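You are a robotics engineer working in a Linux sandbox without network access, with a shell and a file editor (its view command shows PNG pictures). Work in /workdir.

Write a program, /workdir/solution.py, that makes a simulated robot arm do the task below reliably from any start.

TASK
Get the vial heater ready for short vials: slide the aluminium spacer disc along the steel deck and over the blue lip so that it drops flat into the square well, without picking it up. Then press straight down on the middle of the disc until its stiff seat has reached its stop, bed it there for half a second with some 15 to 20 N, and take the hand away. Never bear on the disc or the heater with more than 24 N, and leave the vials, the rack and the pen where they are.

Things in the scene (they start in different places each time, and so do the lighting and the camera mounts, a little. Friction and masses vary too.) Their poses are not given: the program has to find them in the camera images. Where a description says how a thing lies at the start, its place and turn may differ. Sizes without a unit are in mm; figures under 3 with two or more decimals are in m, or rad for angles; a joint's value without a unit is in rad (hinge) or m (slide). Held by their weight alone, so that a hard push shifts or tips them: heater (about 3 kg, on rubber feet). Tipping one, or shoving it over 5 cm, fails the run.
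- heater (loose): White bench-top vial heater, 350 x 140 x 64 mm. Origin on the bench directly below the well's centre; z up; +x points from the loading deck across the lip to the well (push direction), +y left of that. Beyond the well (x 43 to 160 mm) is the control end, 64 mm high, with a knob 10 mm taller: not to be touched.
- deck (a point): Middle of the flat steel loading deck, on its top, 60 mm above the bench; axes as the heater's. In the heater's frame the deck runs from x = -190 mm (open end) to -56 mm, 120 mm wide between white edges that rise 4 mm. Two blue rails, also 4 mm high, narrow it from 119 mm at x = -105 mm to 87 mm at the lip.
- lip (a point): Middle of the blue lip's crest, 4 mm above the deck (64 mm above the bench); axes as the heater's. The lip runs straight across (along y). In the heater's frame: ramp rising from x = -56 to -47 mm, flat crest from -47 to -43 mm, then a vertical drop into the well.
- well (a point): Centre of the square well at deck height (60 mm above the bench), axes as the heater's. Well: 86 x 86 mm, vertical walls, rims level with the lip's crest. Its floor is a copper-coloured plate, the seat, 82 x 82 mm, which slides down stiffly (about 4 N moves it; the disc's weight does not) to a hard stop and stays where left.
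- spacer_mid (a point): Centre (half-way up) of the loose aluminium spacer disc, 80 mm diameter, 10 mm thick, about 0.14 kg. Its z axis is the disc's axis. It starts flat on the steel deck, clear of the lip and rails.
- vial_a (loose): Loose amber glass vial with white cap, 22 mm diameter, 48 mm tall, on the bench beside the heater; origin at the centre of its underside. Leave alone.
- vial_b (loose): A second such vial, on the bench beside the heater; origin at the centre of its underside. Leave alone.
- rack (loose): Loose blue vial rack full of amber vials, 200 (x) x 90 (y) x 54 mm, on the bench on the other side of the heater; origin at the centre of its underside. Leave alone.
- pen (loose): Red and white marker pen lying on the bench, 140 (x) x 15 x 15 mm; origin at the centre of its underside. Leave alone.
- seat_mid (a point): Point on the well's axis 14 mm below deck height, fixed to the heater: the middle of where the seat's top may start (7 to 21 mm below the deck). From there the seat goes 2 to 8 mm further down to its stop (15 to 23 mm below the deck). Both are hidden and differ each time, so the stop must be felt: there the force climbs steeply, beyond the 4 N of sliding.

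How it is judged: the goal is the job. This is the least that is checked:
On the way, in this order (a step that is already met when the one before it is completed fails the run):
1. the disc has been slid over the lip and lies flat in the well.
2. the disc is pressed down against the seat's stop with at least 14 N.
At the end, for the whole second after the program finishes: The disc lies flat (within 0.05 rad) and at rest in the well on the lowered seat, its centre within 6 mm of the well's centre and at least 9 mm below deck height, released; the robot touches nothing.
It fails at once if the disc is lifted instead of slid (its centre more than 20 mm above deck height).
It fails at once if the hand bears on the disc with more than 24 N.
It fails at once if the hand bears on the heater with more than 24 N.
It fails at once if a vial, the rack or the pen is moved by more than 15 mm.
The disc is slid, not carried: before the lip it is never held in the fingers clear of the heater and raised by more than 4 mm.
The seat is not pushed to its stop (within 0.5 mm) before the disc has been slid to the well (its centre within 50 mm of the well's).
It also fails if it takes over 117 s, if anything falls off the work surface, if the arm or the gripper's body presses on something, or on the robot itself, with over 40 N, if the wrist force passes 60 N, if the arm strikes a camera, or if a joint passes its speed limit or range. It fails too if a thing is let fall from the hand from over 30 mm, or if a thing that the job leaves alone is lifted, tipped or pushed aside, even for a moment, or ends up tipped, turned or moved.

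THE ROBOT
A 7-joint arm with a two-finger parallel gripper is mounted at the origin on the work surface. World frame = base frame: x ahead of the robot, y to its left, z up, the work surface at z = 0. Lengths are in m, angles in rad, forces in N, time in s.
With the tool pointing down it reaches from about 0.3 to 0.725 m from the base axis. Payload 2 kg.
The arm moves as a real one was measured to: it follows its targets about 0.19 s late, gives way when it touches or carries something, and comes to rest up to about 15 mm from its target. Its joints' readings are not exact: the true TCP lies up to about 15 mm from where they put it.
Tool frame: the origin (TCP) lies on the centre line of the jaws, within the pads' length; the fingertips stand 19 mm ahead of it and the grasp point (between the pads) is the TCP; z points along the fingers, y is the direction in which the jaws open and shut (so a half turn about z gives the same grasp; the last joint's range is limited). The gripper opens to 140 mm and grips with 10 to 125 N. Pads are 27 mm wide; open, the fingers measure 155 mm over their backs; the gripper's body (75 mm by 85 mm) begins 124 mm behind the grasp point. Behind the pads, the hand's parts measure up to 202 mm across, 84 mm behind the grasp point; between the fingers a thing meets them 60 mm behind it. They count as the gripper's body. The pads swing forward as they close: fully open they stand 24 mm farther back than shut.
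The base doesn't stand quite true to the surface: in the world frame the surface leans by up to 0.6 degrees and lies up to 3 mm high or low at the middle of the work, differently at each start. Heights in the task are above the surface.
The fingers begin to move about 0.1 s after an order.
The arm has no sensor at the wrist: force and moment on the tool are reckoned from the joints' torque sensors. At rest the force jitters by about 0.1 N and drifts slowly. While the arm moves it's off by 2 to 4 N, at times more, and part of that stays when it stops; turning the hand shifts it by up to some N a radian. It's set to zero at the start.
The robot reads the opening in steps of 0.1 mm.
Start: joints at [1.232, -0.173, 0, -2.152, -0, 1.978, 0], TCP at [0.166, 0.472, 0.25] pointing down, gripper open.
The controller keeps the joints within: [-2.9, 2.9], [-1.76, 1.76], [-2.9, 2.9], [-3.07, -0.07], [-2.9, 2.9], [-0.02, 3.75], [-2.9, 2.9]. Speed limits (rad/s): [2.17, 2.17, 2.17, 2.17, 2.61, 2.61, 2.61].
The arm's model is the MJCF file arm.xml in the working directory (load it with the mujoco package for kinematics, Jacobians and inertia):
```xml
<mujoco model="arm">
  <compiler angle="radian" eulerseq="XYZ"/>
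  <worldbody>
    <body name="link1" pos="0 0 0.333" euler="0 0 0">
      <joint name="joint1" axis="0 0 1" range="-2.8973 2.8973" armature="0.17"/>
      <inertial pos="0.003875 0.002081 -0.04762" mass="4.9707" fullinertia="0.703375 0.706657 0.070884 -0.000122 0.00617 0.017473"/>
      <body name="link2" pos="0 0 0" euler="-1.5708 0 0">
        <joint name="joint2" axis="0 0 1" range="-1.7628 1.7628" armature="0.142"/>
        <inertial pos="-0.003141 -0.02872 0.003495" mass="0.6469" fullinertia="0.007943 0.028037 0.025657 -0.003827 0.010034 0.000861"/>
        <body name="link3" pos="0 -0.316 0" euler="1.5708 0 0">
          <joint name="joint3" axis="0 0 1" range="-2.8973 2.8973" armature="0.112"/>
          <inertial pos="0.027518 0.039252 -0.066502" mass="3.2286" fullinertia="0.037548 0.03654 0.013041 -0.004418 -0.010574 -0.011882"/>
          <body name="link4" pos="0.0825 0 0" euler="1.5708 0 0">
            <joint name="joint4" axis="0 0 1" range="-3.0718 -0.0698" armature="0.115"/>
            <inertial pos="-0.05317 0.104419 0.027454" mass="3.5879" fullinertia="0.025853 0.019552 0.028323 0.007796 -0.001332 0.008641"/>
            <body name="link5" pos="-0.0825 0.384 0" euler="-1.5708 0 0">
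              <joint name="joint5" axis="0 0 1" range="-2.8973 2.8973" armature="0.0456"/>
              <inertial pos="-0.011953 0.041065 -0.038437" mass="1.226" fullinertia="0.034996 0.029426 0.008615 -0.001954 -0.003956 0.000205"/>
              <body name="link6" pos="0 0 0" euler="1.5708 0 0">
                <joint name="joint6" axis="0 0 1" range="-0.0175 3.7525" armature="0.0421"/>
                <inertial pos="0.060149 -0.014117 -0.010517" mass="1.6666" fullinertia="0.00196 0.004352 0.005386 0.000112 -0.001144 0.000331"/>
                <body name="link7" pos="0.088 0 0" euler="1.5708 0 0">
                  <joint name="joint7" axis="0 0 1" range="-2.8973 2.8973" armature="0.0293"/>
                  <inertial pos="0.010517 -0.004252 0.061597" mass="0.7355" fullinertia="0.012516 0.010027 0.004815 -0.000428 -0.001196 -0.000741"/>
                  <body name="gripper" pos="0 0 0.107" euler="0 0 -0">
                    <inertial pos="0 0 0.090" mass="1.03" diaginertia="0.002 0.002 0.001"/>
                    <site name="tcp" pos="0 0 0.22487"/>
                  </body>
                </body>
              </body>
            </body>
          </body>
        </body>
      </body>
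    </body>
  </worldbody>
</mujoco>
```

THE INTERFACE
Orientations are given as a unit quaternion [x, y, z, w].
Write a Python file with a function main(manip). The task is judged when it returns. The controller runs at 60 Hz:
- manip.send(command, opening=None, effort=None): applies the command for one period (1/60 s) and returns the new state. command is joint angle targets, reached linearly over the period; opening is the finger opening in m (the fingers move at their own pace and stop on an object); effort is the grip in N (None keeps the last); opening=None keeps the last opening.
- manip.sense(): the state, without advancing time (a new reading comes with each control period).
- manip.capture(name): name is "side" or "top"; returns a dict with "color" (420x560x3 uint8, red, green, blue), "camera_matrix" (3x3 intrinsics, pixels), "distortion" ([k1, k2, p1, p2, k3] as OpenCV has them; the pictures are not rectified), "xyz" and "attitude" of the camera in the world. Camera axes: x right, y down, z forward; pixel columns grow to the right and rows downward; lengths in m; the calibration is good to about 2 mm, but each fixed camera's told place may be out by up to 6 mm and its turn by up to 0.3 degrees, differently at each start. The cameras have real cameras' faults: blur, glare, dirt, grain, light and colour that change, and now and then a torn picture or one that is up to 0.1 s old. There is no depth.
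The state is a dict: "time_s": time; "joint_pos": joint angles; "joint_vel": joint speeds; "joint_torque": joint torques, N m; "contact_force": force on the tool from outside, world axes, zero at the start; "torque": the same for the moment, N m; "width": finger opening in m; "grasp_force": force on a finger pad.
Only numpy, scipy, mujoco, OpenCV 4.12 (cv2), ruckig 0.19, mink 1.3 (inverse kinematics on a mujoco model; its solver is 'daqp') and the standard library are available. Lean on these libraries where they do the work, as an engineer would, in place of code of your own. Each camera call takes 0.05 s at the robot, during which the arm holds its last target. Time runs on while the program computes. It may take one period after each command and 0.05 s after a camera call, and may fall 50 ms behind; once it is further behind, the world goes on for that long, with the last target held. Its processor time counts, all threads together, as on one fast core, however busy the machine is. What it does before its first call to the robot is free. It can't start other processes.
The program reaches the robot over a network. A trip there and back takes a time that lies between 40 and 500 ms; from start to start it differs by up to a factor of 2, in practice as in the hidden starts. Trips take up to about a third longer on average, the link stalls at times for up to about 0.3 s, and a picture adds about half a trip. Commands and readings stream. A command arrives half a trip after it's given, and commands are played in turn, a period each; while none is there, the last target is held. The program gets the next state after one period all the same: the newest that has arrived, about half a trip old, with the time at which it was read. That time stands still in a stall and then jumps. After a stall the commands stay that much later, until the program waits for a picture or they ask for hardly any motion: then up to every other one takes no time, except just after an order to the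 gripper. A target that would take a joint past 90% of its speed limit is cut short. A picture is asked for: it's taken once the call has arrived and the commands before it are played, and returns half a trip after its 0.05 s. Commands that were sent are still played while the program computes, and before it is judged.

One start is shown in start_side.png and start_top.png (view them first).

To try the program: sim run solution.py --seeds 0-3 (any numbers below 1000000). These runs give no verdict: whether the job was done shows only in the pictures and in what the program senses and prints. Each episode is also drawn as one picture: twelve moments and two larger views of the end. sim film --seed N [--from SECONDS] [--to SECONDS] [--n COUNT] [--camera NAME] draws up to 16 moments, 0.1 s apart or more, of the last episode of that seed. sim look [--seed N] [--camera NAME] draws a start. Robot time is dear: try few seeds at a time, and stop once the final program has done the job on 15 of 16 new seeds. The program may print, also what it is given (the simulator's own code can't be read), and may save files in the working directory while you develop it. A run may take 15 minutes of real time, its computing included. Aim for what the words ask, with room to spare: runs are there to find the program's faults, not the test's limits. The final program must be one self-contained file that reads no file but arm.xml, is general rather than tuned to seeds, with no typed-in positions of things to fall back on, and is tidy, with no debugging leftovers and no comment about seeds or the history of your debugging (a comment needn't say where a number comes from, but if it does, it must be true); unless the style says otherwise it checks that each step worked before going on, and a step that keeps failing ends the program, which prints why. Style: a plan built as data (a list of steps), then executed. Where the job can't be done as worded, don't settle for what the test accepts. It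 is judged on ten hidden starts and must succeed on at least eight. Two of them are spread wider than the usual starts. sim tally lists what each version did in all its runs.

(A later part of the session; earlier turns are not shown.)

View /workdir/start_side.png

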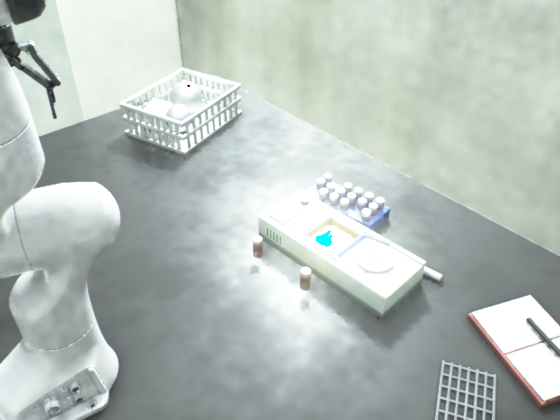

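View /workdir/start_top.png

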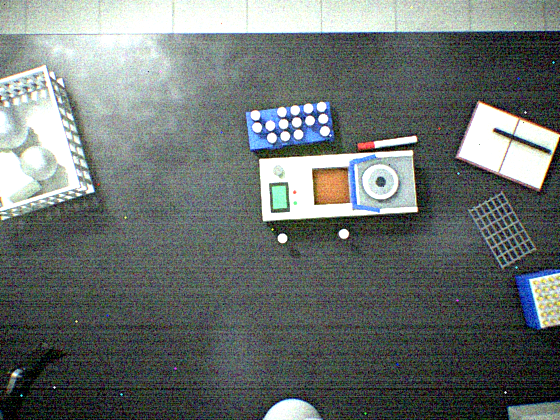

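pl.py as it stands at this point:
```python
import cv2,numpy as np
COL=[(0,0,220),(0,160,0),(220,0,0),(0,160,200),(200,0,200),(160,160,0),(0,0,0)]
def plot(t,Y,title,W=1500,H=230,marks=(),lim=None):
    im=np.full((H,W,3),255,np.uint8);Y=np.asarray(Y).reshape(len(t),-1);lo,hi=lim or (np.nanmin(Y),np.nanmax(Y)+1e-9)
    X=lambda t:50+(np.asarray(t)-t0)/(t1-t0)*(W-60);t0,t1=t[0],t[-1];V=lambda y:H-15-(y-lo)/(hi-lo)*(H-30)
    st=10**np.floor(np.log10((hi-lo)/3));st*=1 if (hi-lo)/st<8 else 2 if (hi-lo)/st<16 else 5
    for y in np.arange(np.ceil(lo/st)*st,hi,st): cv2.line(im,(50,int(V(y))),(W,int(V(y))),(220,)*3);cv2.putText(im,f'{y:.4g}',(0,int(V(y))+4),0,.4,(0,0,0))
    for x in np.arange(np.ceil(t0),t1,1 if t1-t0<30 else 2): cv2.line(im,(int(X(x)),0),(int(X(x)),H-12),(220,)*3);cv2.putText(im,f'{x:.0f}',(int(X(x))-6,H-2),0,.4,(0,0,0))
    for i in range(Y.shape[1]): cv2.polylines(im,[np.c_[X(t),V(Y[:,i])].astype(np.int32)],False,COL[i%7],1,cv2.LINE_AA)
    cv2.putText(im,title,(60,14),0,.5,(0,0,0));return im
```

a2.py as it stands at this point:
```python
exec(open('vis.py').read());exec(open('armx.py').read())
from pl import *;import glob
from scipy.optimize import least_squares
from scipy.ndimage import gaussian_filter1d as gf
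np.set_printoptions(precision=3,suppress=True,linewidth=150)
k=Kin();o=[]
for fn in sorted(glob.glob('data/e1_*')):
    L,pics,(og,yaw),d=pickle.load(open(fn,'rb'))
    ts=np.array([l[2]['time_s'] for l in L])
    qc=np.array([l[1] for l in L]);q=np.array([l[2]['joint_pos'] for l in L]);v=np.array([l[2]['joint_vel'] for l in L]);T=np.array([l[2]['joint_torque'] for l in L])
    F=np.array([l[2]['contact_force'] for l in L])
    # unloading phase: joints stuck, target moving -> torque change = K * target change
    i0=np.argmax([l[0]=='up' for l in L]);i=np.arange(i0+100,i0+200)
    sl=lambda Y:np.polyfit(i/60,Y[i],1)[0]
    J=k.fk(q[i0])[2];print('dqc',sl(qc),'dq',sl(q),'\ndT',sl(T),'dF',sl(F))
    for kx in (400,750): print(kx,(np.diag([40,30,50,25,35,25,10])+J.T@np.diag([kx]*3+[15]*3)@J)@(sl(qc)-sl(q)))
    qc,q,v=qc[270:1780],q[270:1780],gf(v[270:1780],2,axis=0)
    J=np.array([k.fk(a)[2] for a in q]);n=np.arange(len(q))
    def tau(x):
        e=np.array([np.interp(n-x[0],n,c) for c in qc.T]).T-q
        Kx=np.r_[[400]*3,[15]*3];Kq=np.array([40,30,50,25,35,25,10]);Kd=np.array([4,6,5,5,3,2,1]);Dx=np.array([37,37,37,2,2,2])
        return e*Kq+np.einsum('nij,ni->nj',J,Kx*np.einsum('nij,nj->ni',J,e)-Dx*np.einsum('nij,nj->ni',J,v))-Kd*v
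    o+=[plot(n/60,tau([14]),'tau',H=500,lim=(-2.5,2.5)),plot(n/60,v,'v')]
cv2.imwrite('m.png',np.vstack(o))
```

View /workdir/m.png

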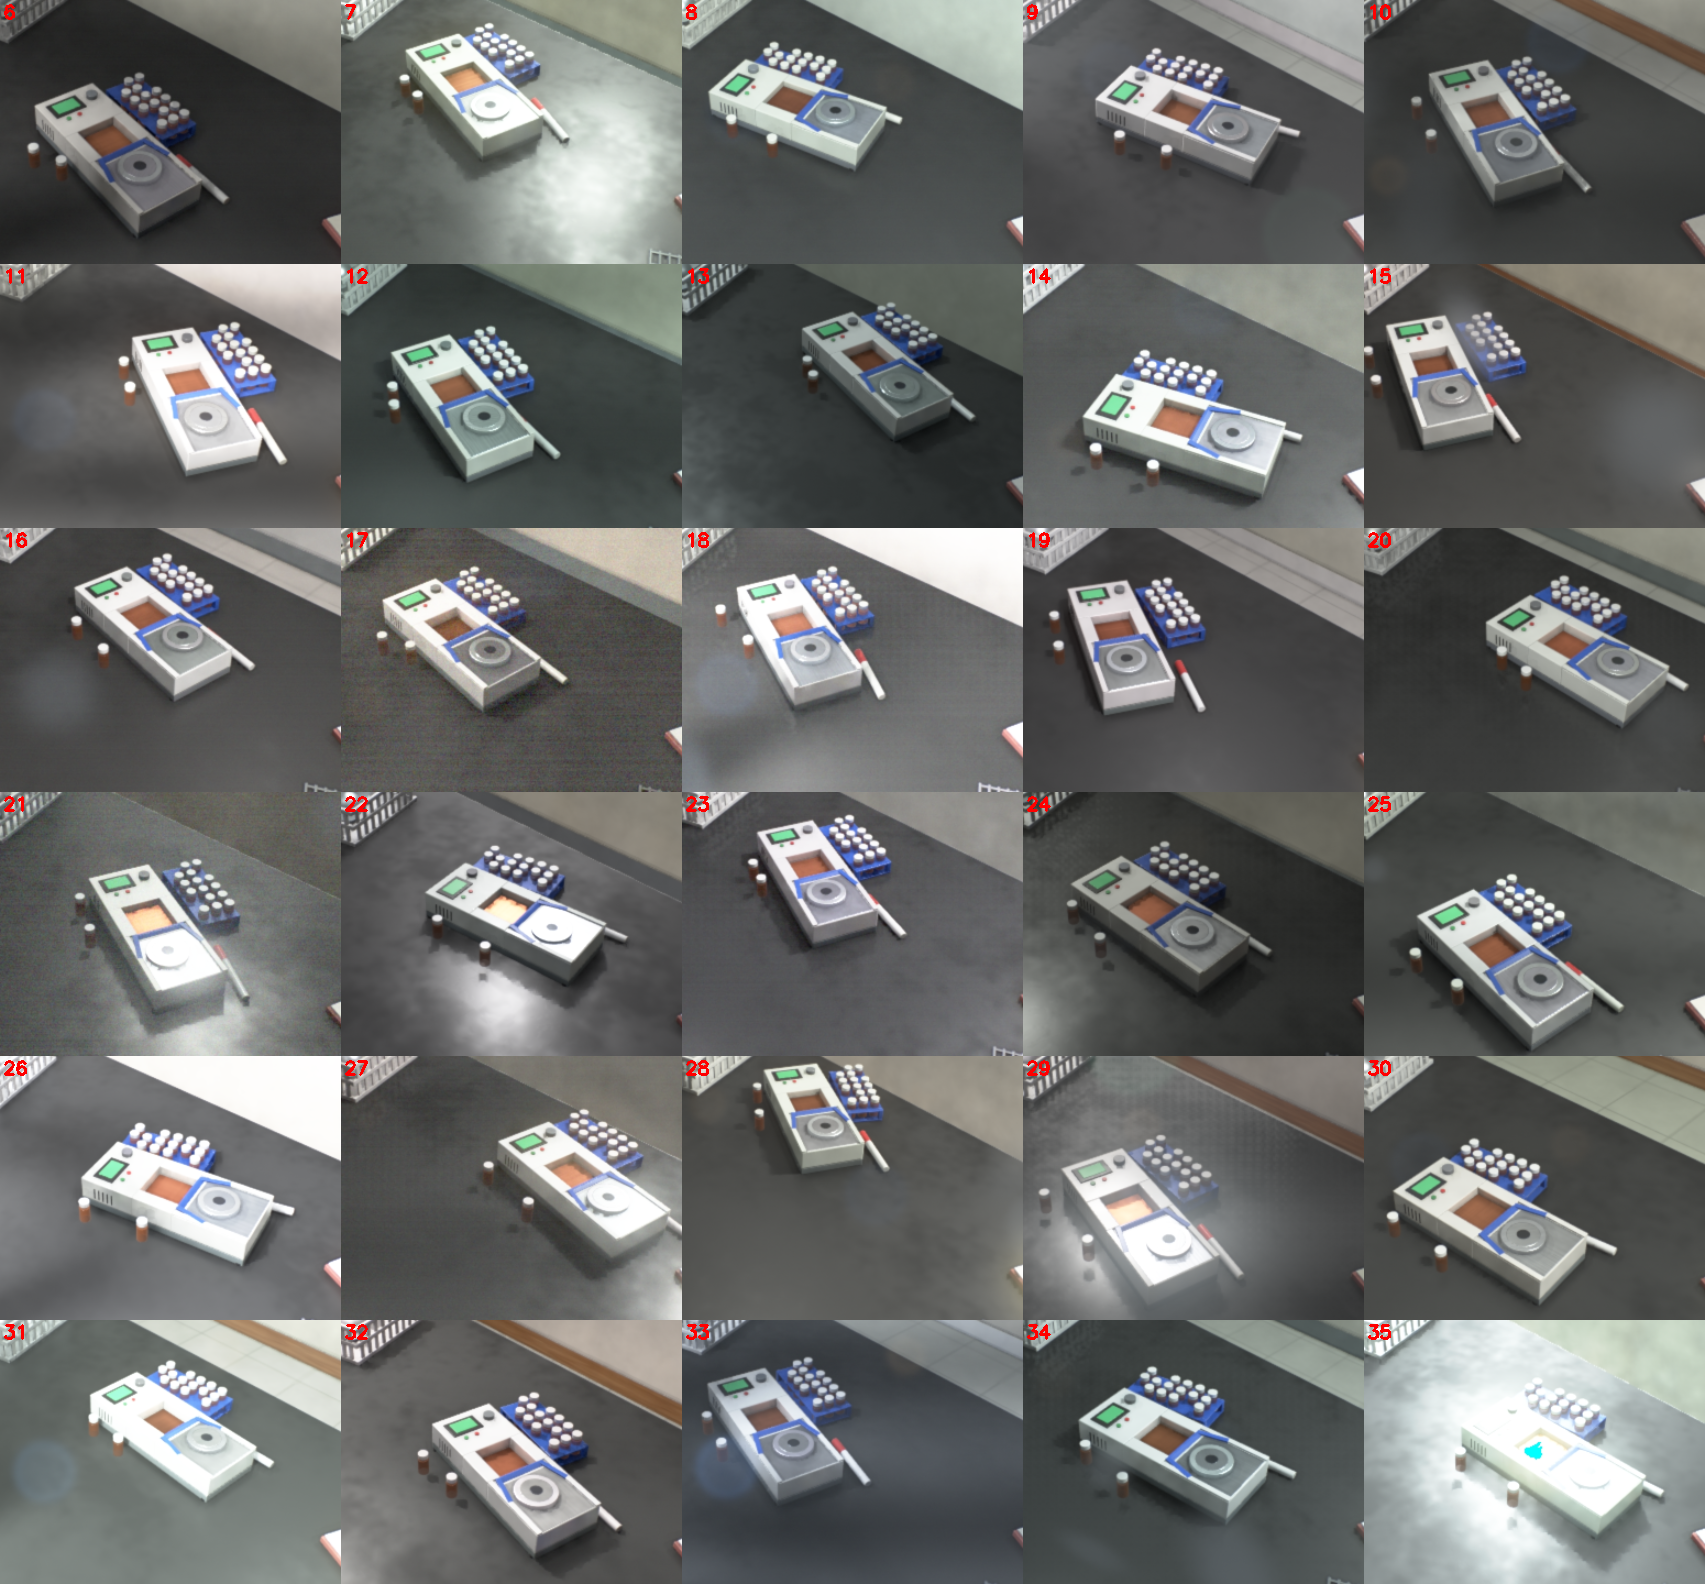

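```bash
cd /workdir; cat > a2.py <<'E'
exec(open('vis.py').read());exec(open('armx.py').read())
from pl import *;import glob
from scipy.optimize import least_squares
from scipy.ndimage import gaussian_filter1d as gf
np.set_printoptions(precision=3,suppress=True,linewidth=150)
k=Kin();o=[]
for fn in sorted(glob.glob('data/e1_*')):
    L,pics,(og,yaw),d=pickle.load(open(fn,'rb'))
    qc=np.array([l[1] for l in L]);q=np.array([l[2]['joint_pos'] for l in L]);v=np.array([l[2]['joint_vel'] for l in L])
    qc,q,v=qc[270:1750],q[270:1750],gf(v[270:1750],2,axis=0)
    FK=[k.fk(a) for a in q];J0=np.array([a[2] for a in FK]);Z=np.array([a[1][:,2] for a in FK]);n=np.arange(len(q))
    def tau(x):
        e=np.array([np.interp(n-x[0],n,c) for c in qc.T]).T-q
        J=J0.copy();J[:,:3]+=np.cross(J0[:,3:],(Z*x[1])[:,:,None],axis=1)
        Kx=np.r_[[400]*3,[15]*3];Kq=np.array([40,30,50,25,35,25,10]);Kd=np.array([4,6,5,5,3,2,1]);Dx=np.array([37,37,37,2,2,2])
        return e*Kq+np.einsum('nij,ni->nj',J,Kx*np.einsum('nij,nj->ni',J,e)-Dx*np.einsum('nij,nj->ni',J,v))-Kd*v
    mv=abs(v)>.004
    res=lambda x:np.r_[((tau(x)-x[2:9]*np.sign(v)-x[9:16])*mv).ravel(),x[9:]*.3]
    r=least_squares(res,np.r_[18,-.1,np.ones(7)*.5,np.zeros(7)],loss='soft_l1',f_scale=.1);print(r.x,np.std(r.fun))
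    o+=[plot(n/60,tau(r.x),'tau',H=500,lim=(-2.5,2.5)),plot(n/60,v,'v')]
cv2.imwrite('m.png',np.vstack(o))
E
python a2.py
```

View /workdir/m.png

```text
[22.661 -0.214  0.689  1.002  0.516  0.915  0.5    0.623  0.399 -0.334 -0.645  0.     0.313  0.     0.015  0.003] 0.01991213982692556
[23.88  -0.217  0.745  1.117  0.932  0.939  0.856  0.624  0.402 -0.037 -0.751  0.     0.315 -0.     0.01   0.004] 0.023563231204459842
```

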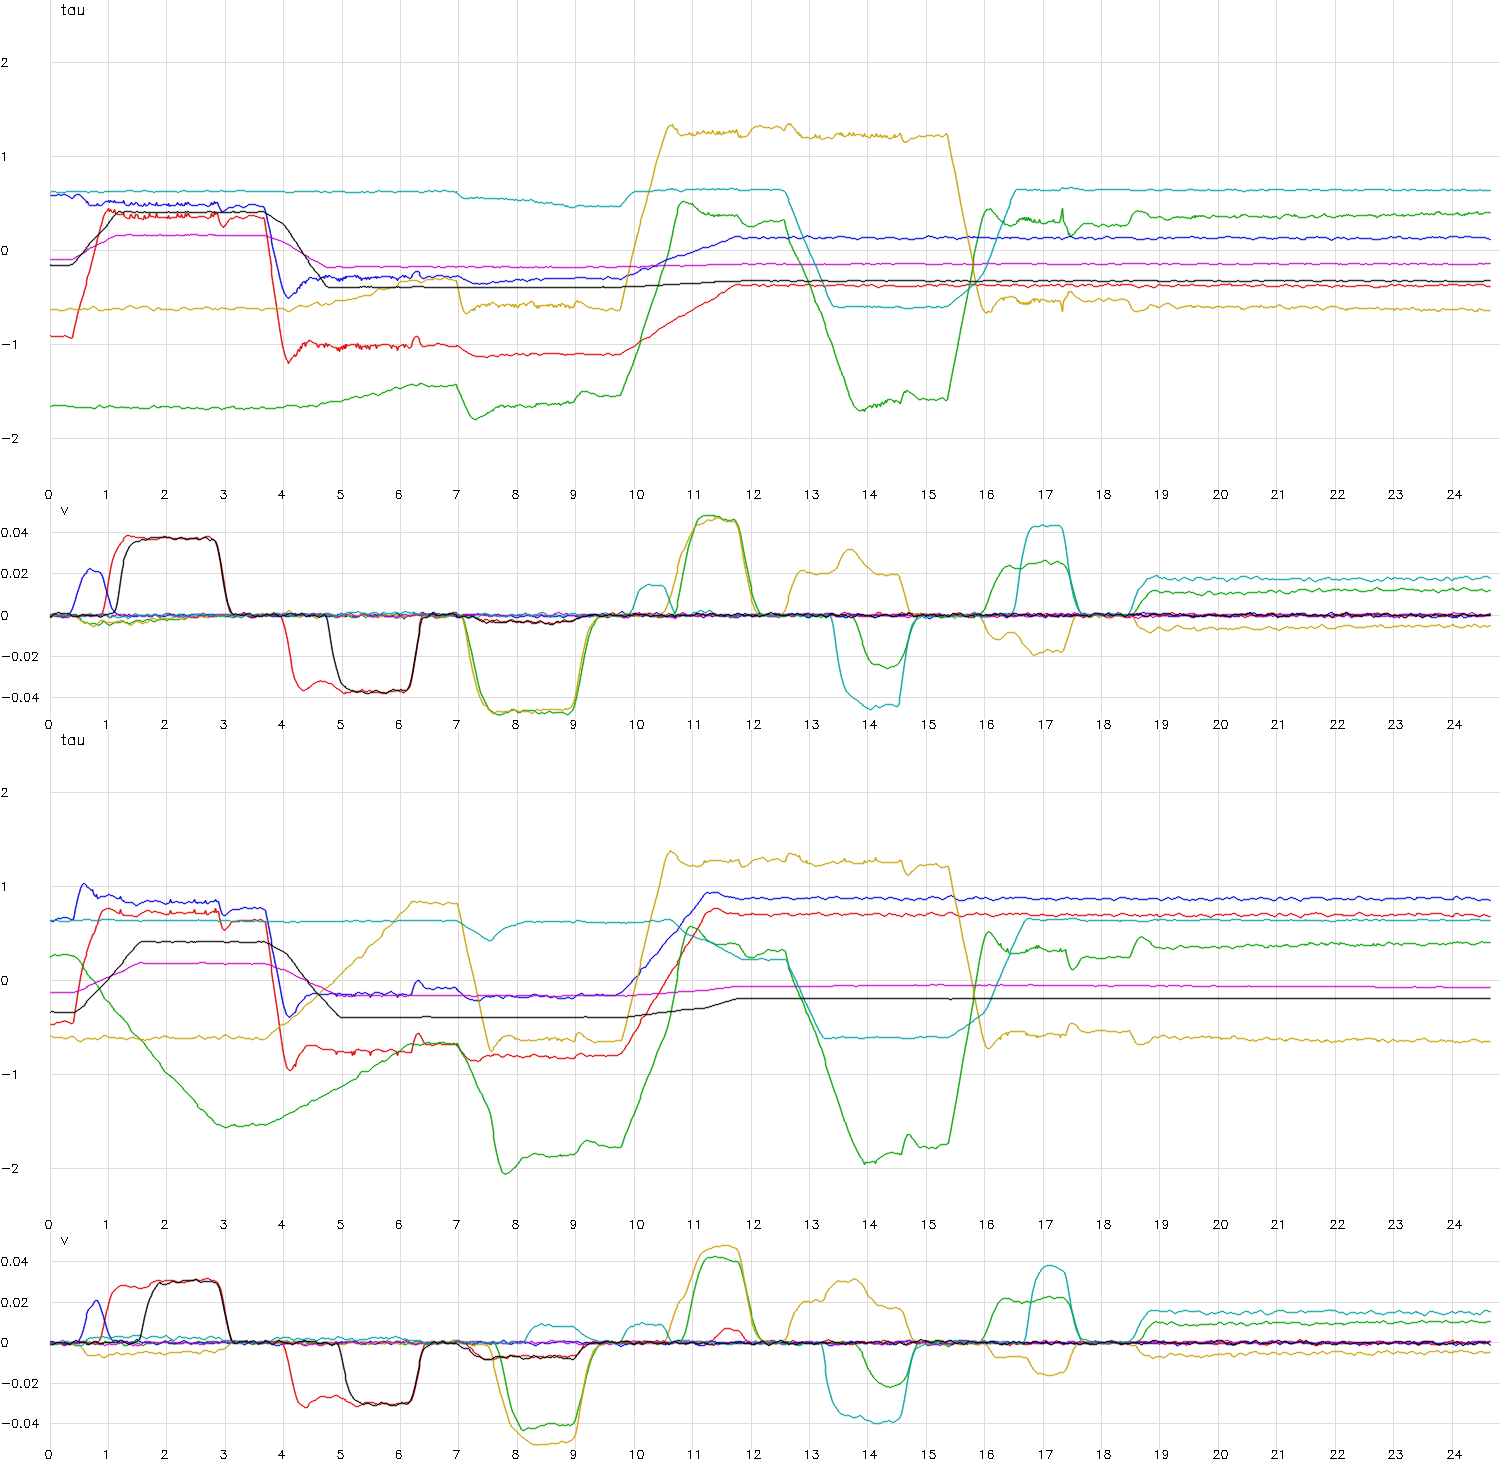

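```bash
cd /workdir; cat > solution.py <<'E'
"""Slide the spacer disc into the vial heater's well and bed it on the seat.

The top camera finds the heater and the disc. The hand is then placed in the
heater's frame: a touch on the disc gives its height, and the side camera shows
where the fingertips stand. Two half-open fingers cradle the disc's rim and
steer it over the lip; the shut fingers press it home. See PLAN at the end.

Units are m, rad, N and s. Points are in the heater's frame unless named world.
"""
from collections import deque
from typing import Callable, NamedTuple

import cv2
import mink
import mujoco
import numpy as np
from ruckig import InputParameter, Ruckig, Synchronization, Trajectory
from scipy.spatial.transform import Rotation

cv2.setNumThreads(1)

MM = 1e-3
DT = 1 / 60
UP = np.array([0.0, 0.0, 1.0])

# The heater and the disc.
DECK_Z = 60 * MM
RIM_Z = 64 * MM
DISC_RADIUS = 40 * MM
DISC_THICKNESS = 10 * MM
DISC_TOP_Z = DECK_Z + DISC_THICKNESS
MARK_RADIUS = 12 * MM               # the dark spot in the middle of the disc
DROPPED_TOP_Z = DISC_TOP_Z - 14 * MM  # disc on the raised seat, give or take 7 mm
BEDDED_TOP_Z = DISC_TOP_Z - 19 * MM   # disc on the lowered seat, give or take 4 mm
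IN_WELL = 5 * MM                    # the well's 3 mm of play plus the camera's error

# The hand.
TIP_AHEAD = 19 * MM
PAD_WIDTH = 27 * MM
PAD_THICKNESS = 7.5 * MM
CRADLE_OPENING = 36 * MM
CRADLE_REACH = np.sqrt(DISC_RADIUS**2 - (CRADLE_OPENING / 2)**2) + PAD_WIDTH / 2
GRIP = 20.0

# The arm's servo: a spring at each joint and one at the flange, and dry friction.
JOINT_STIFFNESS = np.diag([40.0, 30.0, 50.0, 25.0, 35.0, 25.0, 10.0])
FLANGE_STIFFNESS = np.diag([400.0, 400.0, 400.0, 15.0, 15.0, 15.0])
JOINT_FRICTION = np.array([0.65, 0.95, 0.0, 0.85, 0.0, 0.58, 0.37])
JOINT_BIAS = np.array([0.0, -0.7, 0.0, 0.3, 0.0, 0.0, 0.0])
LONGEST_LAG = 1.0                   # from a command to the reading that shows it

# The job.
HOVER_Z = DISC_TOP_Z + 18 * MM
FIRST_HOVER_Z = DISC_TOP_Z + 28 * MM  # before the hand's true height is known
TRANSIT_Z = DISC_TOP_Z + 70 * MM
LOW_PUSH_Z = DECK_Z + 4.5 * MM      # behind a disc that lies on the deck
HIGH_PUSH_Z = RIM_Z + 4 * MM        # clear of the lip and the rims
FREE_SPEED = 0.06
PUSH_SPEED = 0.014
TOUCH_SPEED = 0.008
TOUCH_FORCE = 3.5
JAM_FORCE = 10.0
SEATING_FORCE = 9.0
BEDDING_FORCE = 17.5
BEDDING_TIME = 0.6
TIME_LIMIT = 110.0


class StepFailed(Exception):
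    """A step did not do what it should; the message says why."""


def require(condition, reason):
    if not condition:
        raise StepFailed(reason)


def in_mm(values):
    return f"{np.round(np.asarray(values) / MM, 1).tolist()} mm"


class Frame:
    """A level frame on the bench: an origin (x, y) and a heading."""

    def __init__(self, x=0.0, y=0.0, yaw=0.0):
        self.origin = np.array([x, y, 0.0])
        self.yaw = yaw
        self.axes = Rotation.from_euler("z", yaw).as_matrix()

    def to_world(self, points):
        return np.asarray(points) @ self.axes.T + self.origin

    def to_local(self, points):
        return (np.asarray(points) - self.origin) @ self.axes

    def moved(self, shift, turn=0.0):
        return Frame(*self.to_world([*shift, 0.0])[:2], self.yaw + turn)


# --------------------------------------------------------------------- vision

WHITE, STEEL, DARK = (240, 240, 240), (215, 215, 220), (70, 70, 70)
BLUE, COPPER, GREEN = (70, 110, 230), (215, 130, 85), (130, 235, 175)


class Grid:
    """The pixels of a plan view: a rectangle of a level plane."""

    def __init__(self, x0, x1, y0, y1, step=MM):
        self.step = step
        self.corner = np.array([x0, y0])
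        self.x, self.y = np.meshgrid(np.arange(x0, x1 + step / 2, step),
                                     np.arange(y0, y1 + step / 2, step))

    def paint(self, shapes, background):
        """Draw (outline, colour) pairs in turn, with smooth edges."""
        fine = 4
        canvas = np.empty((*(fine * np.array(self.x.shape)), 3), np.uint8)
        cv2.rectangle(canvas, (0, 0), canvas.shape[1::-1], background, cv2.FILLED)
        for outline, colour in shapes:
            pixels = ((outline - self.corner) / self.step + 0.5) * fine - 0.5
            cv2.fillPoly(canvas, [np.round(pixels * 16).astype(np.int32)], colour, shift=4)
        small = cv2.resize(canvas, self.x.shape[::-1], interpolation=cv2.INTER_AREA)
        return small.astype(np.float32)


class View:
    """A still scene from one camera. The median of three pictures drops a torn one."""

    def __init__(self, manip, camera):
        shots = [manip.capture(camera) for _ in range(3)]
        self.image = np.median([shot["color"] for shot in shots], axis=0).astype(np.float32)
        self.matrix = np.array(shots[0]["camera_matrix"], float)
        self.distortion = np.array(shots[0]["distortion"], float)
        self.position = np.array(shots[0]["xyz"], float)
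        self.axes = Rotation.from_quat(shots[0]["attitude"]).as_matrix()

    def plan(self, frame, grid, z):
        """The picture as it falls on the level plane at height z."""
        cell = np.array([[grid.step, 0, grid.corner[0]], [0, grid.step, grid.corner[1]], [0, 0, z]])
        rays = frame.axes @ cell + np.outer(frame.origin - self.position, UP)
        maps = cv2.initUndistortRectifyMap(self.matrix, self.distortion, np.linalg.inv(self.axes.T @ rays),
                                           np.eye(3), grid.x.shape[::-1], cv2.CV_32FC1)
        return cv2.remap(self.image, *maps, cv2.INTER_LINEAR, borderMode=cv2.BORDER_REPLICATE)

    def cast(self, frame, points, z):
        """Where points appear in the plan view at height z."""
        eye = frame.to_local(self.position)
        return (eye + (points - eye) * (z - eye[2]) / (points[:, 2:] - eye[2]))[:, :2]


def level_face(x0, x1, y0, y1, z):
    return np.array([[x0, y0, z], [x1, y0, z], [x1, y1, z], [x0, y1, z]]) * MM


def heater_faces():
    """The heater's top as (corners, colour) pairs in drawing order."""
    lip = np.array([[-56, -48, 60], [-43, -48, 64], [-43, 48, 64], [-56, 48, 60]]) * MM
    faces = [(level_face(-190, 160, -70, 70, 64), WHITE),
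             (level_face(-190, -56, -60, 60, 62), STEEL),
             (level_face(-43, 43, -43, 43, 64), COPPER),
             (level_face(98, 142, -16, 54, 65), DARK),
             (level_face(104, 136, -8, 46, 65), GREEN),
             (lip, BLUE)]
    for side in (1, -1):
        rail = np.array([[-106, 59, 64], [-46, 43, 64], [-43.5, 52, 64], [-103.5, 68, 64]]) * MM
        rail[:, 1] *= side
        faces += [(rail, BLUE), (np.vstack([rail[:2], rail[1::-1] - 4 * MM * UP]), BLUE)]
    return faces


def contrast(image, step):
    """Local colour contrast, evened out so that light and glare matter little."""
    detail = cv2.GaussianBlur(image, None, 2 * MM / step) - cv2.GaussianBlur(image, None, 10 * MM / step)
    detail -= 0.5 * detail.mean(axis=2, keepdims=True)
    power = cv2.GaussianBlur((detail**2).sum(axis=2), None, 15 * MM / step)
    return detail / np.sqrt(power + 25.0)[..., None]


def peak(scores):
    """The place (column, row) of the best score, finer than a pixel, and that score."""
    _, best, _, (column, row) = cv2.minMaxLoc(scores)
    place = np.array([column, row], float)
    for axis, (line, k) in enumerate([(scores[row], column), (scores[:, column], row)]):
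        if 0 < k < len(line) - 1:
            curvature = min(line[k - 1] - 2 * line[k] + line[k + 1], -1e-9)
            place[axis] += 0.5 * (line[k - 1] - line[k + 1]) / curvature
    return place, best


def search_heater(view):
    """The heater's rough frame, from a search of the whole bench at every heading."""
    step = 5 * MM
    bench = Grid(0.05, 1.0, -0.65, 0.65, step)
    patch = Grid(-0.21, 0.21, -0.21, 0.21, step)
    plan = contrast(view.plan(Frame(), bench, RIM_Z), step)
    found = []
    for yaw in np.radians(np.arange(0, 360, 5)):
        turned = Frame(yaw=yaw)
        model = patch.paint([(turned.to_world(face)[:, :2], colour) for face, colour in heater_faces()], DARK)
        place, score = peak(cv2.matchTemplate(plan, contrast(model, step), cv2.TM_CCORR))
        found.append((score, *(bench.corner + place * step - patch.corner), yaw))
    return Frame(*max(found)[1:])


def match_part(view, frame, grid, part, reach):
    """How far a part of the heater (a mask on grid) lies from its place in frame, and the score."""
    model = grid.paint([(view.cast(frame, face, RIM_Z), colour) for face, colour in heater_faces()], DARK)
    model = contrast(model, grid.step)
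    plan = contrast(view.plan(frame, grid, RIM_Z), grid.step)
    n = round(reach / grid.step)
    mask = np.dstack([part] * 3).astype(np.float32)
    place, score = peak(cv2.matchTemplate(plan, model[n:-n, n:-n], cv2.TM_CCORR_NORMED, mask=mask[n:-n, n:-n]))
    return (place - n) * grid.step, score


def refine_heater(view, frame):
    """Fit the frame to the blue lip and rails; the far-off display settles the heading."""
    front, back = Grid(-0.135, -0.015, -0.09, 0.09), Grid(0.065, 0.175, -0.05, 0.09)
    blue = ((abs(front.x + 0.076) < 0.036) & (abs(front.y) < 0.066)
            & ((front.x > -0.064) | (abs(front.y) > 0.046)))
    display = (abs(back.x - 0.12) < 0.03) & (abs(back.y - 0.019) < 0.043)
    blue_x, display_x = front.x[blue].mean(), back.x[display].mean()
    for reach in (18 * MM, 4 * MM):
        blue_shift, blue_score = match_part(view, frame, front, blue, reach)
        display_shift, display_score = match_part(view, frame, back, display, reach)
        turn = (display_shift[1] - blue_shift[1]) / (display_x - blue_x)
        frame = frame.moved(blue_shift - [0.0, turn * blue_x], turn)
    require(min(blue_score, display_score) > 0.45, "the heater is not to be seen in the top picture")
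    return frame


def find_mark(view, frame, z, centre, reach):
    """The disc's dark spot at height z within reach (x, y) of centre, and the score."""
    half = 22 * MM
    low, high = np.subtract(centre, reach) - half, np.add(centre, reach) + half
    angles = np.linspace(0, 2 * np.pi, 48, endpoint=False)
    spot = MARK_RADIUS * np.c_[np.cos(angles), np.sin(angles)]
    model = cv2.GaussianBlur(Grid(-half, half, -half, half).paint([(spot, DARK)], WHITE)[..., 0], None, 1.5)
    plan = view.plan(frame, Grid(low[0], high[0], low[1], high[1]), z).mean(axis=2)
    place, score = peak(cv2.matchTemplate(plan, model, cv2.TM_CCOEFF_NORMED))
    return low + half + place * MM, score


def find_disc(view, frame):
    """The disc's centre (x, y), on the deck or in the well."""
    disc, score = find_mark(view, frame, DISC_TOP_Z, (-0.075, 0.0), (0.095, 0.026))
    if disc[0] > -20 * MM:
        disc, score = find_mark(view, frame, DROPPED_TOP_Z, disc, (8 * MM, 8 * MM))
    require(score > 0.65, "the disc is not to be seen in the top picture")
    return disc


def align_side(view, frame, disc):
    """The heater's frame as the side camera has it: the two cameras' errors differ."""
    mark, score = find_mark(view, frame, DISC_TOP_Z, disc, (28 * MM, 28 * MM))
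    if score > 0.8:
        return frame.moved(mark - disc)
    grid = Grid(-0.23, 0.2, -0.11, 0.11, 2 * MM)
    whole = (abs(grid.x + 0.015) < 0.182) & (abs(grid.y) < 0.078)
    shift, score = match_part(view, frame, grid, whole, 28 * MM)
    require(score > 0.25, "the heater is not to be seen in the side picture")
    return frame.moved(shift)


def find_fingertips(empty, view, frame, expected, opening):
    """The point (x, y) midway between the fingertips as they stand on the disc.

    Each pixel is taken as a blend of the empty scene and the fingers' dark
    grey, and the pads' outline is slid to where it explains the blend best.
    """
    half, reach = 60 * MM, 34 * MM
    around = frame.moved(expected)
    patch = Grid(-half, half, -half, half)
    area = Grid(-half - reach, half + reach, -half - reach, half + reach)

    def pads(height, margin):
        x, y = PAD_WIDTH / 2 + margin, PAD_THICKNESS / 2 + margin
        box = np.array([[i, j, DISC_TOP_Z + k] for i in (-x, x) for j in (-y, y) for k in (0, height)])
        centres = [[0, side * (opening + PAD_THICKNESS) / 2, 0] for side in (1, -1)]
        outlines = [view.cast(around, box + centre, DISC_TOP_Z).astype(np.float32) for centre in centres]
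        return patch.paint([(cv2.convexHull(o)[:, 0], (255,) * 3) for o in outlines], (0,) * 3)[..., 0] / 255

    cover = cv2.GaussianBlur(pads(45 * MM, 0.0), None, 1.5)
    window = pads(16 * MM, 7 * MM)
    before, after = (v.plan(around, area, DISC_TOP_Z).mean(axis=2) for v in (empty, view))
    before *= np.median((after + 1) / (before + 1))
    darkened = after < 0.7 * before
    require(darkened.sum() > cover.sum() / 4, "the fingers are not to be seen in the side picture")
    finger = np.percentile(after[darkened], 35)
    span = np.maximum(before - finger, 1.0)
    blend = np.clip((before - after) / span, 0, 1)
    weight = np.minimum(span, np.median(span[darkened]))**2

    def total(image, kernel):
        return cv2.matchTemplate(image.astype(np.float32), kernel * window, cv2.TM_CCORR)

    misfit = total(weight * blend**2, 1) - 2 * total(weight * blend, cover) + total(weight, cover**2)
    place, score = peak(1 - misfit / total(weight, cover**2))
    require(score > 0.4, "the fingers are not clear in the side picture")
    return expected + place * MM - reach


# ------------------------------------------------------------------------ arm

def profile(start, goal, speed, acceleration):
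    """The points, a period apart, of a smooth straight move from rest to rest."""
    n = len(start)
    request, trajectory = InputParameter(n), Trajectory(n)
    request.current_position, request.target_position = list(start), list(goal)
    request.max_velocity, request.max_acceleration = [speed] * n, [acceleration] * n
    request.max_jerk = [8 * acceleration] * n
    request.synchronization = Synchronization.Phase
    Ruckig(n).calculate(request, trajectory)
    for t in np.arange(DT, trajectory.duration + DT, DT):
        yield np.array(trajectory.at_time(min(t, trajectory.duration))[0])


class Arm:
    """Steers the point between the fingertips, with the hand pointing down.

    The servo is soft and its joints rub, so each target is set off from the
    wanted pose by what the springs need to beat friction and make any wanted
    force. A slow trim takes out the error that remains.
    """

    def __init__(self, manip):
        self.manip = manip
        self.model = mujoco.MjModel.from_xml_path("arm.xml")
        self.model.site("tcp").pos[2] += TIP_AHEAD
        self.wanted = mink.Configuration(self.model)
        self.measured = mink.Configuration(self.model)
        self.tip_task = mink.FrameTask("tcp", "site", position_cost=1.0, orientation_cost=0.3)
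        self.elbow_task = mink.PostureTask(self.model, cost=np.eye(7)[2])
        self.elbow_task.set_target(np.zeros(7))
        self.limits = [mink.ConfigurationLimit(self.model)]

        self.state = manip.sense()
        self.home = np.array(self.state["joint_pos"])
        self.joints = self.home.copy()
        self.frame = Frame()            # the frame in which points are given
        self.attitude = None
        self.offset = np.zeros(3)       # where the joints put the tips, less where they are
        self.trim = np.zeros(3)
        self.slip = np.zeros(7)         # the way each joint last turned, -1 to 1
        self.goal = None
        self.recent_goals = deque(maxlen=round(LONGEST_LAG / DT))
        self.forces = deque([np.zeros(3)], maxlen=round(1.0 / DT))
        self.zero = np.zeros(3)
        self.opening = None

    def face(self, frame):
        """Work in frame, with the jaws opening along its y, whichever way twists the wrist less."""
        self.frame = frame
        bearing = np.arctan2(frame.origin[1], frame.origin[0])
        yaw = bearing + (frame.yaw - bearing + np.pi / 2) % np.pi - np.pi / 2
        self.attitude = mink.SO3.from_z_radians(yaw) @ mink.SO3.from_x_radians(np.pi)

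    @property
    def tip(self):
        self.measured.update(np.array(self.state["joint_pos"]))
        return self.frame.to_local(self.measured.data.site("tcp").xpos) - self.offset

    @property
    def force(self):
        """The force on the hand over the last 0.1 s, since it was last zeroed."""
        return np.mean(list(self.forces)[-6:], axis=0) - self.zero

    def zero_force(self):
        self.zero = np.mean(self.forces, axis=0)

    def correct(self, tip):
        """Learn that the tips are now truly at tip."""
        error = self.tip - tip
        self.offset += error
        self.goal = self.goal - error
        self.recent_goals.clear()

    def solve(self, point, rounds):
        world = self.frame.to_world(point + self.offset + self.trim)
        self.tip_task.set_target(mink.SE3.from_rotation_and_translation(self.attitude, world))
        self.wanted.update(self.joints)
        for _ in range(rounds):
            step = mink.solve_ik(self.wanted, [self.tip_task, self.elbow_task], 1.0, "daqp",
                                 damping=1e-5, limits=self.limits)
            self.wanted.integrate_inplace(step / max(1.0, abs(step).max() / 0.2), 1.0)
        miss = np.linalg.norm(self.wanted.data.site("tcp").xpos - world)
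        require(miss < 2 * MM, "the heater is out of the arm's reach")
        return self.wanted.q

    def send(self, joints, press=0.0):
        """Hold joints for one period, leaning down with the force press."""
        self.slip = np.clip(self.slip + (joints - self.joints) / 1e-3, -1, 1)
        self.joints = joints
        self.wanted.update(joints)
        flange, tip = np.zeros((6, 7)), np.zeros((3, 7))
        mujoco.mj_jacBody(self.model, self.wanted.data, flange[:3], flange[3:], self.model.body("gripper").id)
        mujoco.mj_jacSite(self.model, self.wanted.data, tip, None, self.model.site("tcp").id)
        stiffness = JOINT_STIFFNESS + flange.T @ FLANGE_STIFFNESS @ flange
        torque = JOINT_BIAS + JOINT_FRICTION * self.slip - press * tip[2]
        self.state = self.manip.send(joints + np.linalg.solve(stiffness, torque), self.opening, GRIP)
        self.forces.append(np.asarray(self.state["contact_force"]) @ self.frame.axes)

    def track(self, goal, trim_axes=(1, 1, 1), press=0.0):
        """Aim at goal for one period. The trim works on the distance from the recent path, as readings lag."""
        self.goal = np.array(goal, float)
        self.recent_goals.append(self.goal)
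        errors = np.array(self.recent_goals) - self.tip
        if len(errors) == self.recent_goals.maxlen:
            error = errors[np.argmin((errors**2).sum(axis=1))]
            self.trim += 0.8 * DT * np.clip(error, -3 * MM, 3 * MM) * trim_axes
            self.trim = np.clip(self.trim, -8 * MM, 8 * MM)
        self.send(self.solve(self.goal, 1), press)

    def hold(self, seconds, trim_axes=(1, 1, 1)):
        for _ in range(round(seconds / DT)):
            self.track(self.goal, trim_axes)

    def settle(self, tolerance):
        """Wait for the tips to stand at the goal."""
        self.hold(0.7)
        for _ in range(30):
            if np.linalg.norm(self.tip - self.goal) < tolerance:
                return
            self.hold(0.1)
        miss = self.tip - self.goal
        require(np.linalg.norm(miss) < 2 * tolerance, f"the hand stopped {in_mm(miss)} from its goal")

    def swing(self, joints):
        for point in profile(self.joints, joints, 1.0, 1.8):
            self.send(point)
        self.goal = None

    def swing_over(self, point):
        """Come from anywhere up high to stand over point."""
        if self.goal is None:
            above = np.array([*point[:2], TRANSIT_Z])
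            self.swing(self.solve(above, 40))
            self.goal = above
            self.recent_goals.clear()
        self.follow([point], FREE_SPEED)

    def stand_clear(self):
        """Rise, and swing out of both cameras' view of the heater."""
        if self.goal is not None:
            self.follow([[*self.goal[:2], TRANSIT_Z]], 2 * FREE_SPEED)
            bearing = np.arctan2(self.frame.origin[1], self.frame.origin[0])
            self.swing(np.r_[bearing + 0.7, self.home[1:6], self.joints[6]])
        for _ in range(round(0.4 / DT)):
            self.send(self.joints)

    def follow(self, points, speed, stop=None, trim_axes=(1, 1, 1)):
        """Move along straight lines through points. Returns False if stop() cut that short."""
        path = np.vstack([self.goal, points])
        lengths = np.r_[0.0, np.cumsum(np.linalg.norm(np.diff(path, axis=0), axis=1))]
        for done, in profile([0.0], [lengths[-1]], speed, 0.3):
            self.track([np.interp(done, lengths, axis) for axis in path.T], trim_axes)
            if stop is not None and stop():
                return False
        return True

    def touch(self, lowest_z):
        """Go straight down until the tips rest on something."""
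        self.zero_force()
        while not self.follow([[*self.goal[:2], lowest_z - 12 * MM]], TOUCH_SPEED,
                              stop=lambda: self.force[2] > TOUCH_FORCE, trim_axes=(1, 1, 0)):
            self.hold(LONGEST_LAG, trim_axes=(0, 0, 0))
            if self.tip[2] - self.goal[2] > 4 * MM:
                return
        raise StepFailed("the fingers met nothing on the way down")

    def relax(self):
        """Bring the goal back to where the tips are held up, which takes off the load."""
        self.follow([self.tip], FREE_SPEED, trim_axes=(0, 0, 0))


# ------------------------------------------------------------------------ job

class Job:
    """The steps, and what they have learnt so far."""

    def __init__(self, manip):
        self.manip = manip
        self.arm = Arm(manip)
        self.heater = None
        self.disc = None
        self.empty_side = None
        self.side_frame = None

    def survey(self):
        self.arm.stand_clear()
        top = View(self.manip, "top")
        self.heater = refine_heater(top, search_heater(top))
        self.disc = find_disc(top, self.heater)
        self.empty_side = View(self.manip, "side")
        self.side_frame = align_side(self.empty_side, self.heater, self.disc)
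        self.arm.face(self.heater)
        return (f"well at {in_mm(self.heater.origin[:2])}, heading {self.heater.yaw:.2f} rad, "
                f"disc at {in_mm(self.disc)}")

    def place_hand(self):
        arm = self.arm
        arm.opening = CRADLE_OPENING
        arm.swing_over([*self.disc, FIRST_HOVER_Z])
        arm.settle(3 * MM)
        arm.touch(DISC_TOP_Z - 22 * MM)
        side = View(self.manip, "side")
        tips = find_fingertips(self.empty_side, side, self.side_frame, self.disc, arm.state["width"])
        require(np.linalg.norm(tips - self.disc) < DISC_RADIUS - 5 * MM, "the fingers missed the disc")
        arm.correct([*tips, DISC_TOP_Z])
        arm.relax()
        arm.follow([[*arm.goal[:2], HOVER_Z]], FREE_SPEED)
        return f"the joints put the tips {in_mm(arm.offset)} from where they are"

    def push(self, opening, path):
        """Set the tips down at the start of path, push along it and rise."""
        arm = self.arm

        def jammed():
            return np.linalg.norm(arm.force) > JAM_FORCE

        arm.opening = opening
        arm.swing_over([*path[0][:2], HOVER_Z])
        arm.settle(2 * MM)
        arm.zero_force()
        require(arm.follow(path[:1], PUSH_SPEED, jammed), "the fingers came down on something")
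        arm.settle(1.2 * MM)
        if arm.follow(path[1:], PUSH_SPEED, jammed):
            arm.hold(0.7)
        else:
            print("  the push met resistance and was stopped")
            arm.relax()
        back = (path[0] - path[-1]) * [1, 1, 0]
        arm.follow([arm.goal + 3 * MM * back / np.linalg.norm(back) + 3 * MM * UP], FREE_SPEED)

    def push_along_deck(self):
        """Cradle the disc, steer it to the middle before the lip, and push on until it has dropped."""
        x, y = self.disc
        disc_path = [(x - 7 * MM, y), (x, y), (max(x + 10 * MM, -75 * MM), 0.0)]
        disc_path += [(at * MM, 0.0) for at in (-42, -24) if at * MM > disc_path[-1][0]] + [(7 * MM, 0.0)]
        xs, ys = np.transpose(disc_path)
        zs = np.interp(xs, [-42 * MM, -24 * MM], [LOW_PUSH_Z, HIGH_PUSH_Z])
        self.push(CRADLE_OPENING, np.c_[xs - CRADLE_REACH, ys, zs])

    def push_off_rim(self):
        """With the back of the shut fingers, push a disc that hangs on a side rim into the well."""
        x, y = self.disc
        side = np.sign(y)
        reach = side * (DISC_RADIUS + PAD_THICKNESS)
        self.push(0.0, np.array([[x, y + reach + side * 9 * MM, HIGH_PUSH_Z],
                                 [x, reach - side * 5 * MM, HIGH_PUSH_Z]]))

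    def look_at_disc(self):
        self.arm.stand_clear()
        top = View(self.manip, "top")
        heater = refine_heater(top, self.heater)
        self.disc = find_disc(top, heater)
        self.heater = heater
        self.arm.face(heater)

    def slide(self):
        if self.disc[0] > -15 * MM and abs(self.disc[1]) > -self.disc[0]:
            self.push_off_rim()
        else:
            self.push_along_deck()
        self.look_at_disc()
        require(abs(self.disc).max() < IN_WELL, f"the disc is {in_mm(self.disc)} from the well's centre")
        return f"disc at {in_mm(self.disc)}"

    def lean(self, force, tolerance, seconds, press):
        """Lean on the disc until the force has stayed near force, with the tips still, for seconds.

        press is the downward force asked of the servo so far; the new one is returned.
        """
        arm = self.arm
        since, height = arm.state["time_s"], arm.tip[2]
        for _ in range(round(12.0 / DT)):
            shortfall = force - arm.force[2]
            press = min(press + DT * np.clip(0.7 * shortfall, -8.0, 4.0), force + 6.0)
            arm.track(arm.goal, (0, 0, 0), press)
            if abs(shortfall) > tolerance or abs(arm.tip[2] - height) > 0.3 * MM:
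                since, height = arm.state["time_s"], arm.tip[2]
            elif arm.state["time_s"] - since >= seconds:
                return press
        raise StepFailed(f"the force came to {arm.force[2]:.1f} N instead of {force:.1f} N")

    def press(self):
        arm = self.arm
        arm.opening = 0.0
        arm.swing_over([*self.disc, DISC_TOP_Z + 4 * MM])
        arm.settle(1.5 * MM)
        require(arm.state["width"] < 3 * MM, "the fingers did not shut")
        arm.touch(BEDDED_TOP_Z - 8 * MM)
        press = self.lean(SEATING_FORCE, 2.0, 0.3, 0.0)
        depth = DECK_Z - arm.tip[2]
        require(arm.tip[2] < BEDDED_TOP_Z + 8 * MM, f"the disc is not flat: its top is {in_mm(depth)} below the deck")
        press = self.lean(BEDDING_FORCE, 1.0, BEDDING_TIME, press)
        force, sunk = arm.force[2], DECK_Z - arm.tip[2] - depth
        for eased in np.linspace(press, 0.0, round(0.6 / DT)):
            arm.track(arm.goal, (0, 0, 0), eased)
        arm.relax()
        return f"{force:.1f} N with the disc's top {in_mm(depth)} below the deck, and {in_mm(sunk)} of give"

    def withdraw(self):
        self.look_at_disc()
        require(abs(self.disc).max() < IN_WELL, f"the disc is {in_mm(self.disc)} from the well's centre")
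        return f"disc at {in_mm(self.disc)}"

    def back_off(self):
        """After a failure: take off any load and get out of the way."""
        if self.arm.goal is not None:
            self.arm.relax()
        self.arm.stand_clear()


class Step(NamedTuple):
    name: str
    action: Callable    # does the step and checks it: returns a summary or raises StepFailed
    seconds: float      # the time it needs
    retry_from: int     # the step to go back to if it fails


PLAN = [
    Step("find the heater and the disc", Job.survey, 8, retry_from=0),
    Step("place the hand by touch and sight", Job.place_hand, 16, retry_from=0),
    Step("slide the disc into the well", Job.slide, 22, retry_from=2),
    Step("press the disc home", Job.press, 22, retry_from=2),
    Step("take the hand away", Job.withdraw, 6, retry_from=4),
]
TRIES = 3


def main(manip):
    job = Job(manip)
    failures = [0] * len(PLAN)
    index = 0
    while index < len(PLAN):
        step = PLAN[index]
        try:
            summary = step.action(job)
            print(f"[{manip.sense()['time_s']:5.1f} s] {step.name}: {summary}")
            index += 1
        except StepFailed as reason:
            print(f"[{manip.sense()['time_s']:5.1f} s] {step.name} failed: {reason}")
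            job.back_off()
            failures[index] += 1
            if failures[index] == TRIES:
                print(f"Giving up: could not {step.name}.")
                return
            index = step.retry_from
    print("Done: the disc is bedded in the well.")
E
cat > wrap.py <<'E'

import pickle as _pk, time as _tm
_main = main
class _Rec:
    def __init__(s,m): s.m=m; s.L=[]; s.P=[]; s.arm=None
    def sense(s): return s.m.sense()
    def capture(s,n):
        c=s.m.capture(n); s.P.append((n,len(s.L),c)); return c
    def send(s,q,o=None,e=None):
        st=s.m.send(q,o,e); a=s.job.arm
        s.L.append((np.array(q),st,None if a.goal is None else a.goal.copy(),a.offset.copy(),a.trim.copy(),a.zero.copy(),(a.frame.origin,a.frame.yaw))); return st
def main(manip):
    r=_Rec(manip); init=Job.__init__
    def i2(s,m): init(s,m); r.job=s
    Job.__init__=i2
    try: _main(r)
    finally:
        fn=f'data/r_{int(r.job.heater.origin[0]*1e3) if r.job.heater else 0}_{int(_tm.time()*1e3)%10**8}.pkl'; _pk.dump((r.L,r.P),open(fn,'wb')); print(fn)
E
cat > t2.py <<'E'
from solution import *
import pickle,glob,time
class M:
    def __init__(s,shots): s.s=list(shots)*3
    def capture(s,n): return s.s.pop(0)
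for fn in sorted(glob.glob('data/c_*')):
    d=pickle.load(open(fn,'rb'));t=time.process_time();v=View(M(d['top']),'');f=refine_heater(v,search_heater(v));p=find_disc(v,f)
    sv=View(M(d['side']),'');g=align_side(sv,f,p)
    grid = Grid(-0.23, 0.2, -0.11, 0.11, 2 * MM)
    whole = (abs(grid.x + 0.015) < 0.182) & (abs(grid.y) < 0.078)
    print(in_mm(f.origin),f.yaw,in_mm(p),in_mm(f.to_local(g.origin)),match_part(sv,f,grid,whole,28*MM),time.process_time()-t)
class Fake:
    def __init__(s): s.q=np.array([1.232,-.173,0,-2.152,0,1.978,0]);s.t=0
    def sense(s): return dict(joint_pos=s.q,contact_force=np.zeros(3),time_s=s.t,width=0)
    def send(s,q,o,e): s.q=q;s.t+=DT;return s.sense()
a=Arm(Fake());a.face(f);t=time.process_time();a.swing_over([-.11,0,.1]);a.hold(3);print(a.tip,a.trim,a.joints,(time.process_time()-t)/a.state['time_s']/60);a.stand_clear()
E
python t2.py
```

```text
[428.1, -105.9, 0.0] mm 1.165450470680421 [-112.0, 5.1] mm [3.2, 2.5, 0.0] mm (array([0.00399038, 0.00251823]), 0.73856121301651) 1.075539192
[427.9, 6.1, 0.0] mm 1.6568287422826518 [-121.6, -1.4] mm [0.0, 3.2, 0.0] mm (array([-0.00229102,  0.00278185]), 0.6780645251274109) 1.0894335609999999
[455.3, 214.9, 0.0] mm 2.023266979624718 [-117.6, -1.8] mm [-15.2, 5.6, 0.0] mm (array([-0.01710978,  0.00553566]), 0.7161980867385864) 1.0684024219999997
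[603.6, 20.8, 0.0] mm 1.087865419988433 [-128.2, 1.6] mm [-5.7, 5.5, 0.0] mm (array([-0.00619508,  0.00622681]), 0.6177031397819519) 1.0030292789999997
[544.8, -43.4, 0.0] mm 1.153246618486963 [-111.9, -2.7] mm [2.5, -2.6, 0.0] mm (array([ 6.60256371e-05, -9.87784386e-04]), 0.6449156403541565) 1.1676294490000005
[658.2, -45.4, 0.0] mm 1.3550599950054985 [-122.0, -2.7] mm [0.9, -1.8, 0.0] mm (array([ 0.00330332, -0.00285192]), 0.5169901251792908) 1.139763899
[-1.10002344e-01 -1.18087775e-05  1.00030688e-01] [3.96169169e-04 2.58923340e-04 1.92743315e-06] [-2.35682022e-01  3.96872749e-01  2.66024995e-13 -1.75459095e+00
 -8.10360511e-06  2.15146370e+00 -1.59074041e+00] 0.000638095411140585
```

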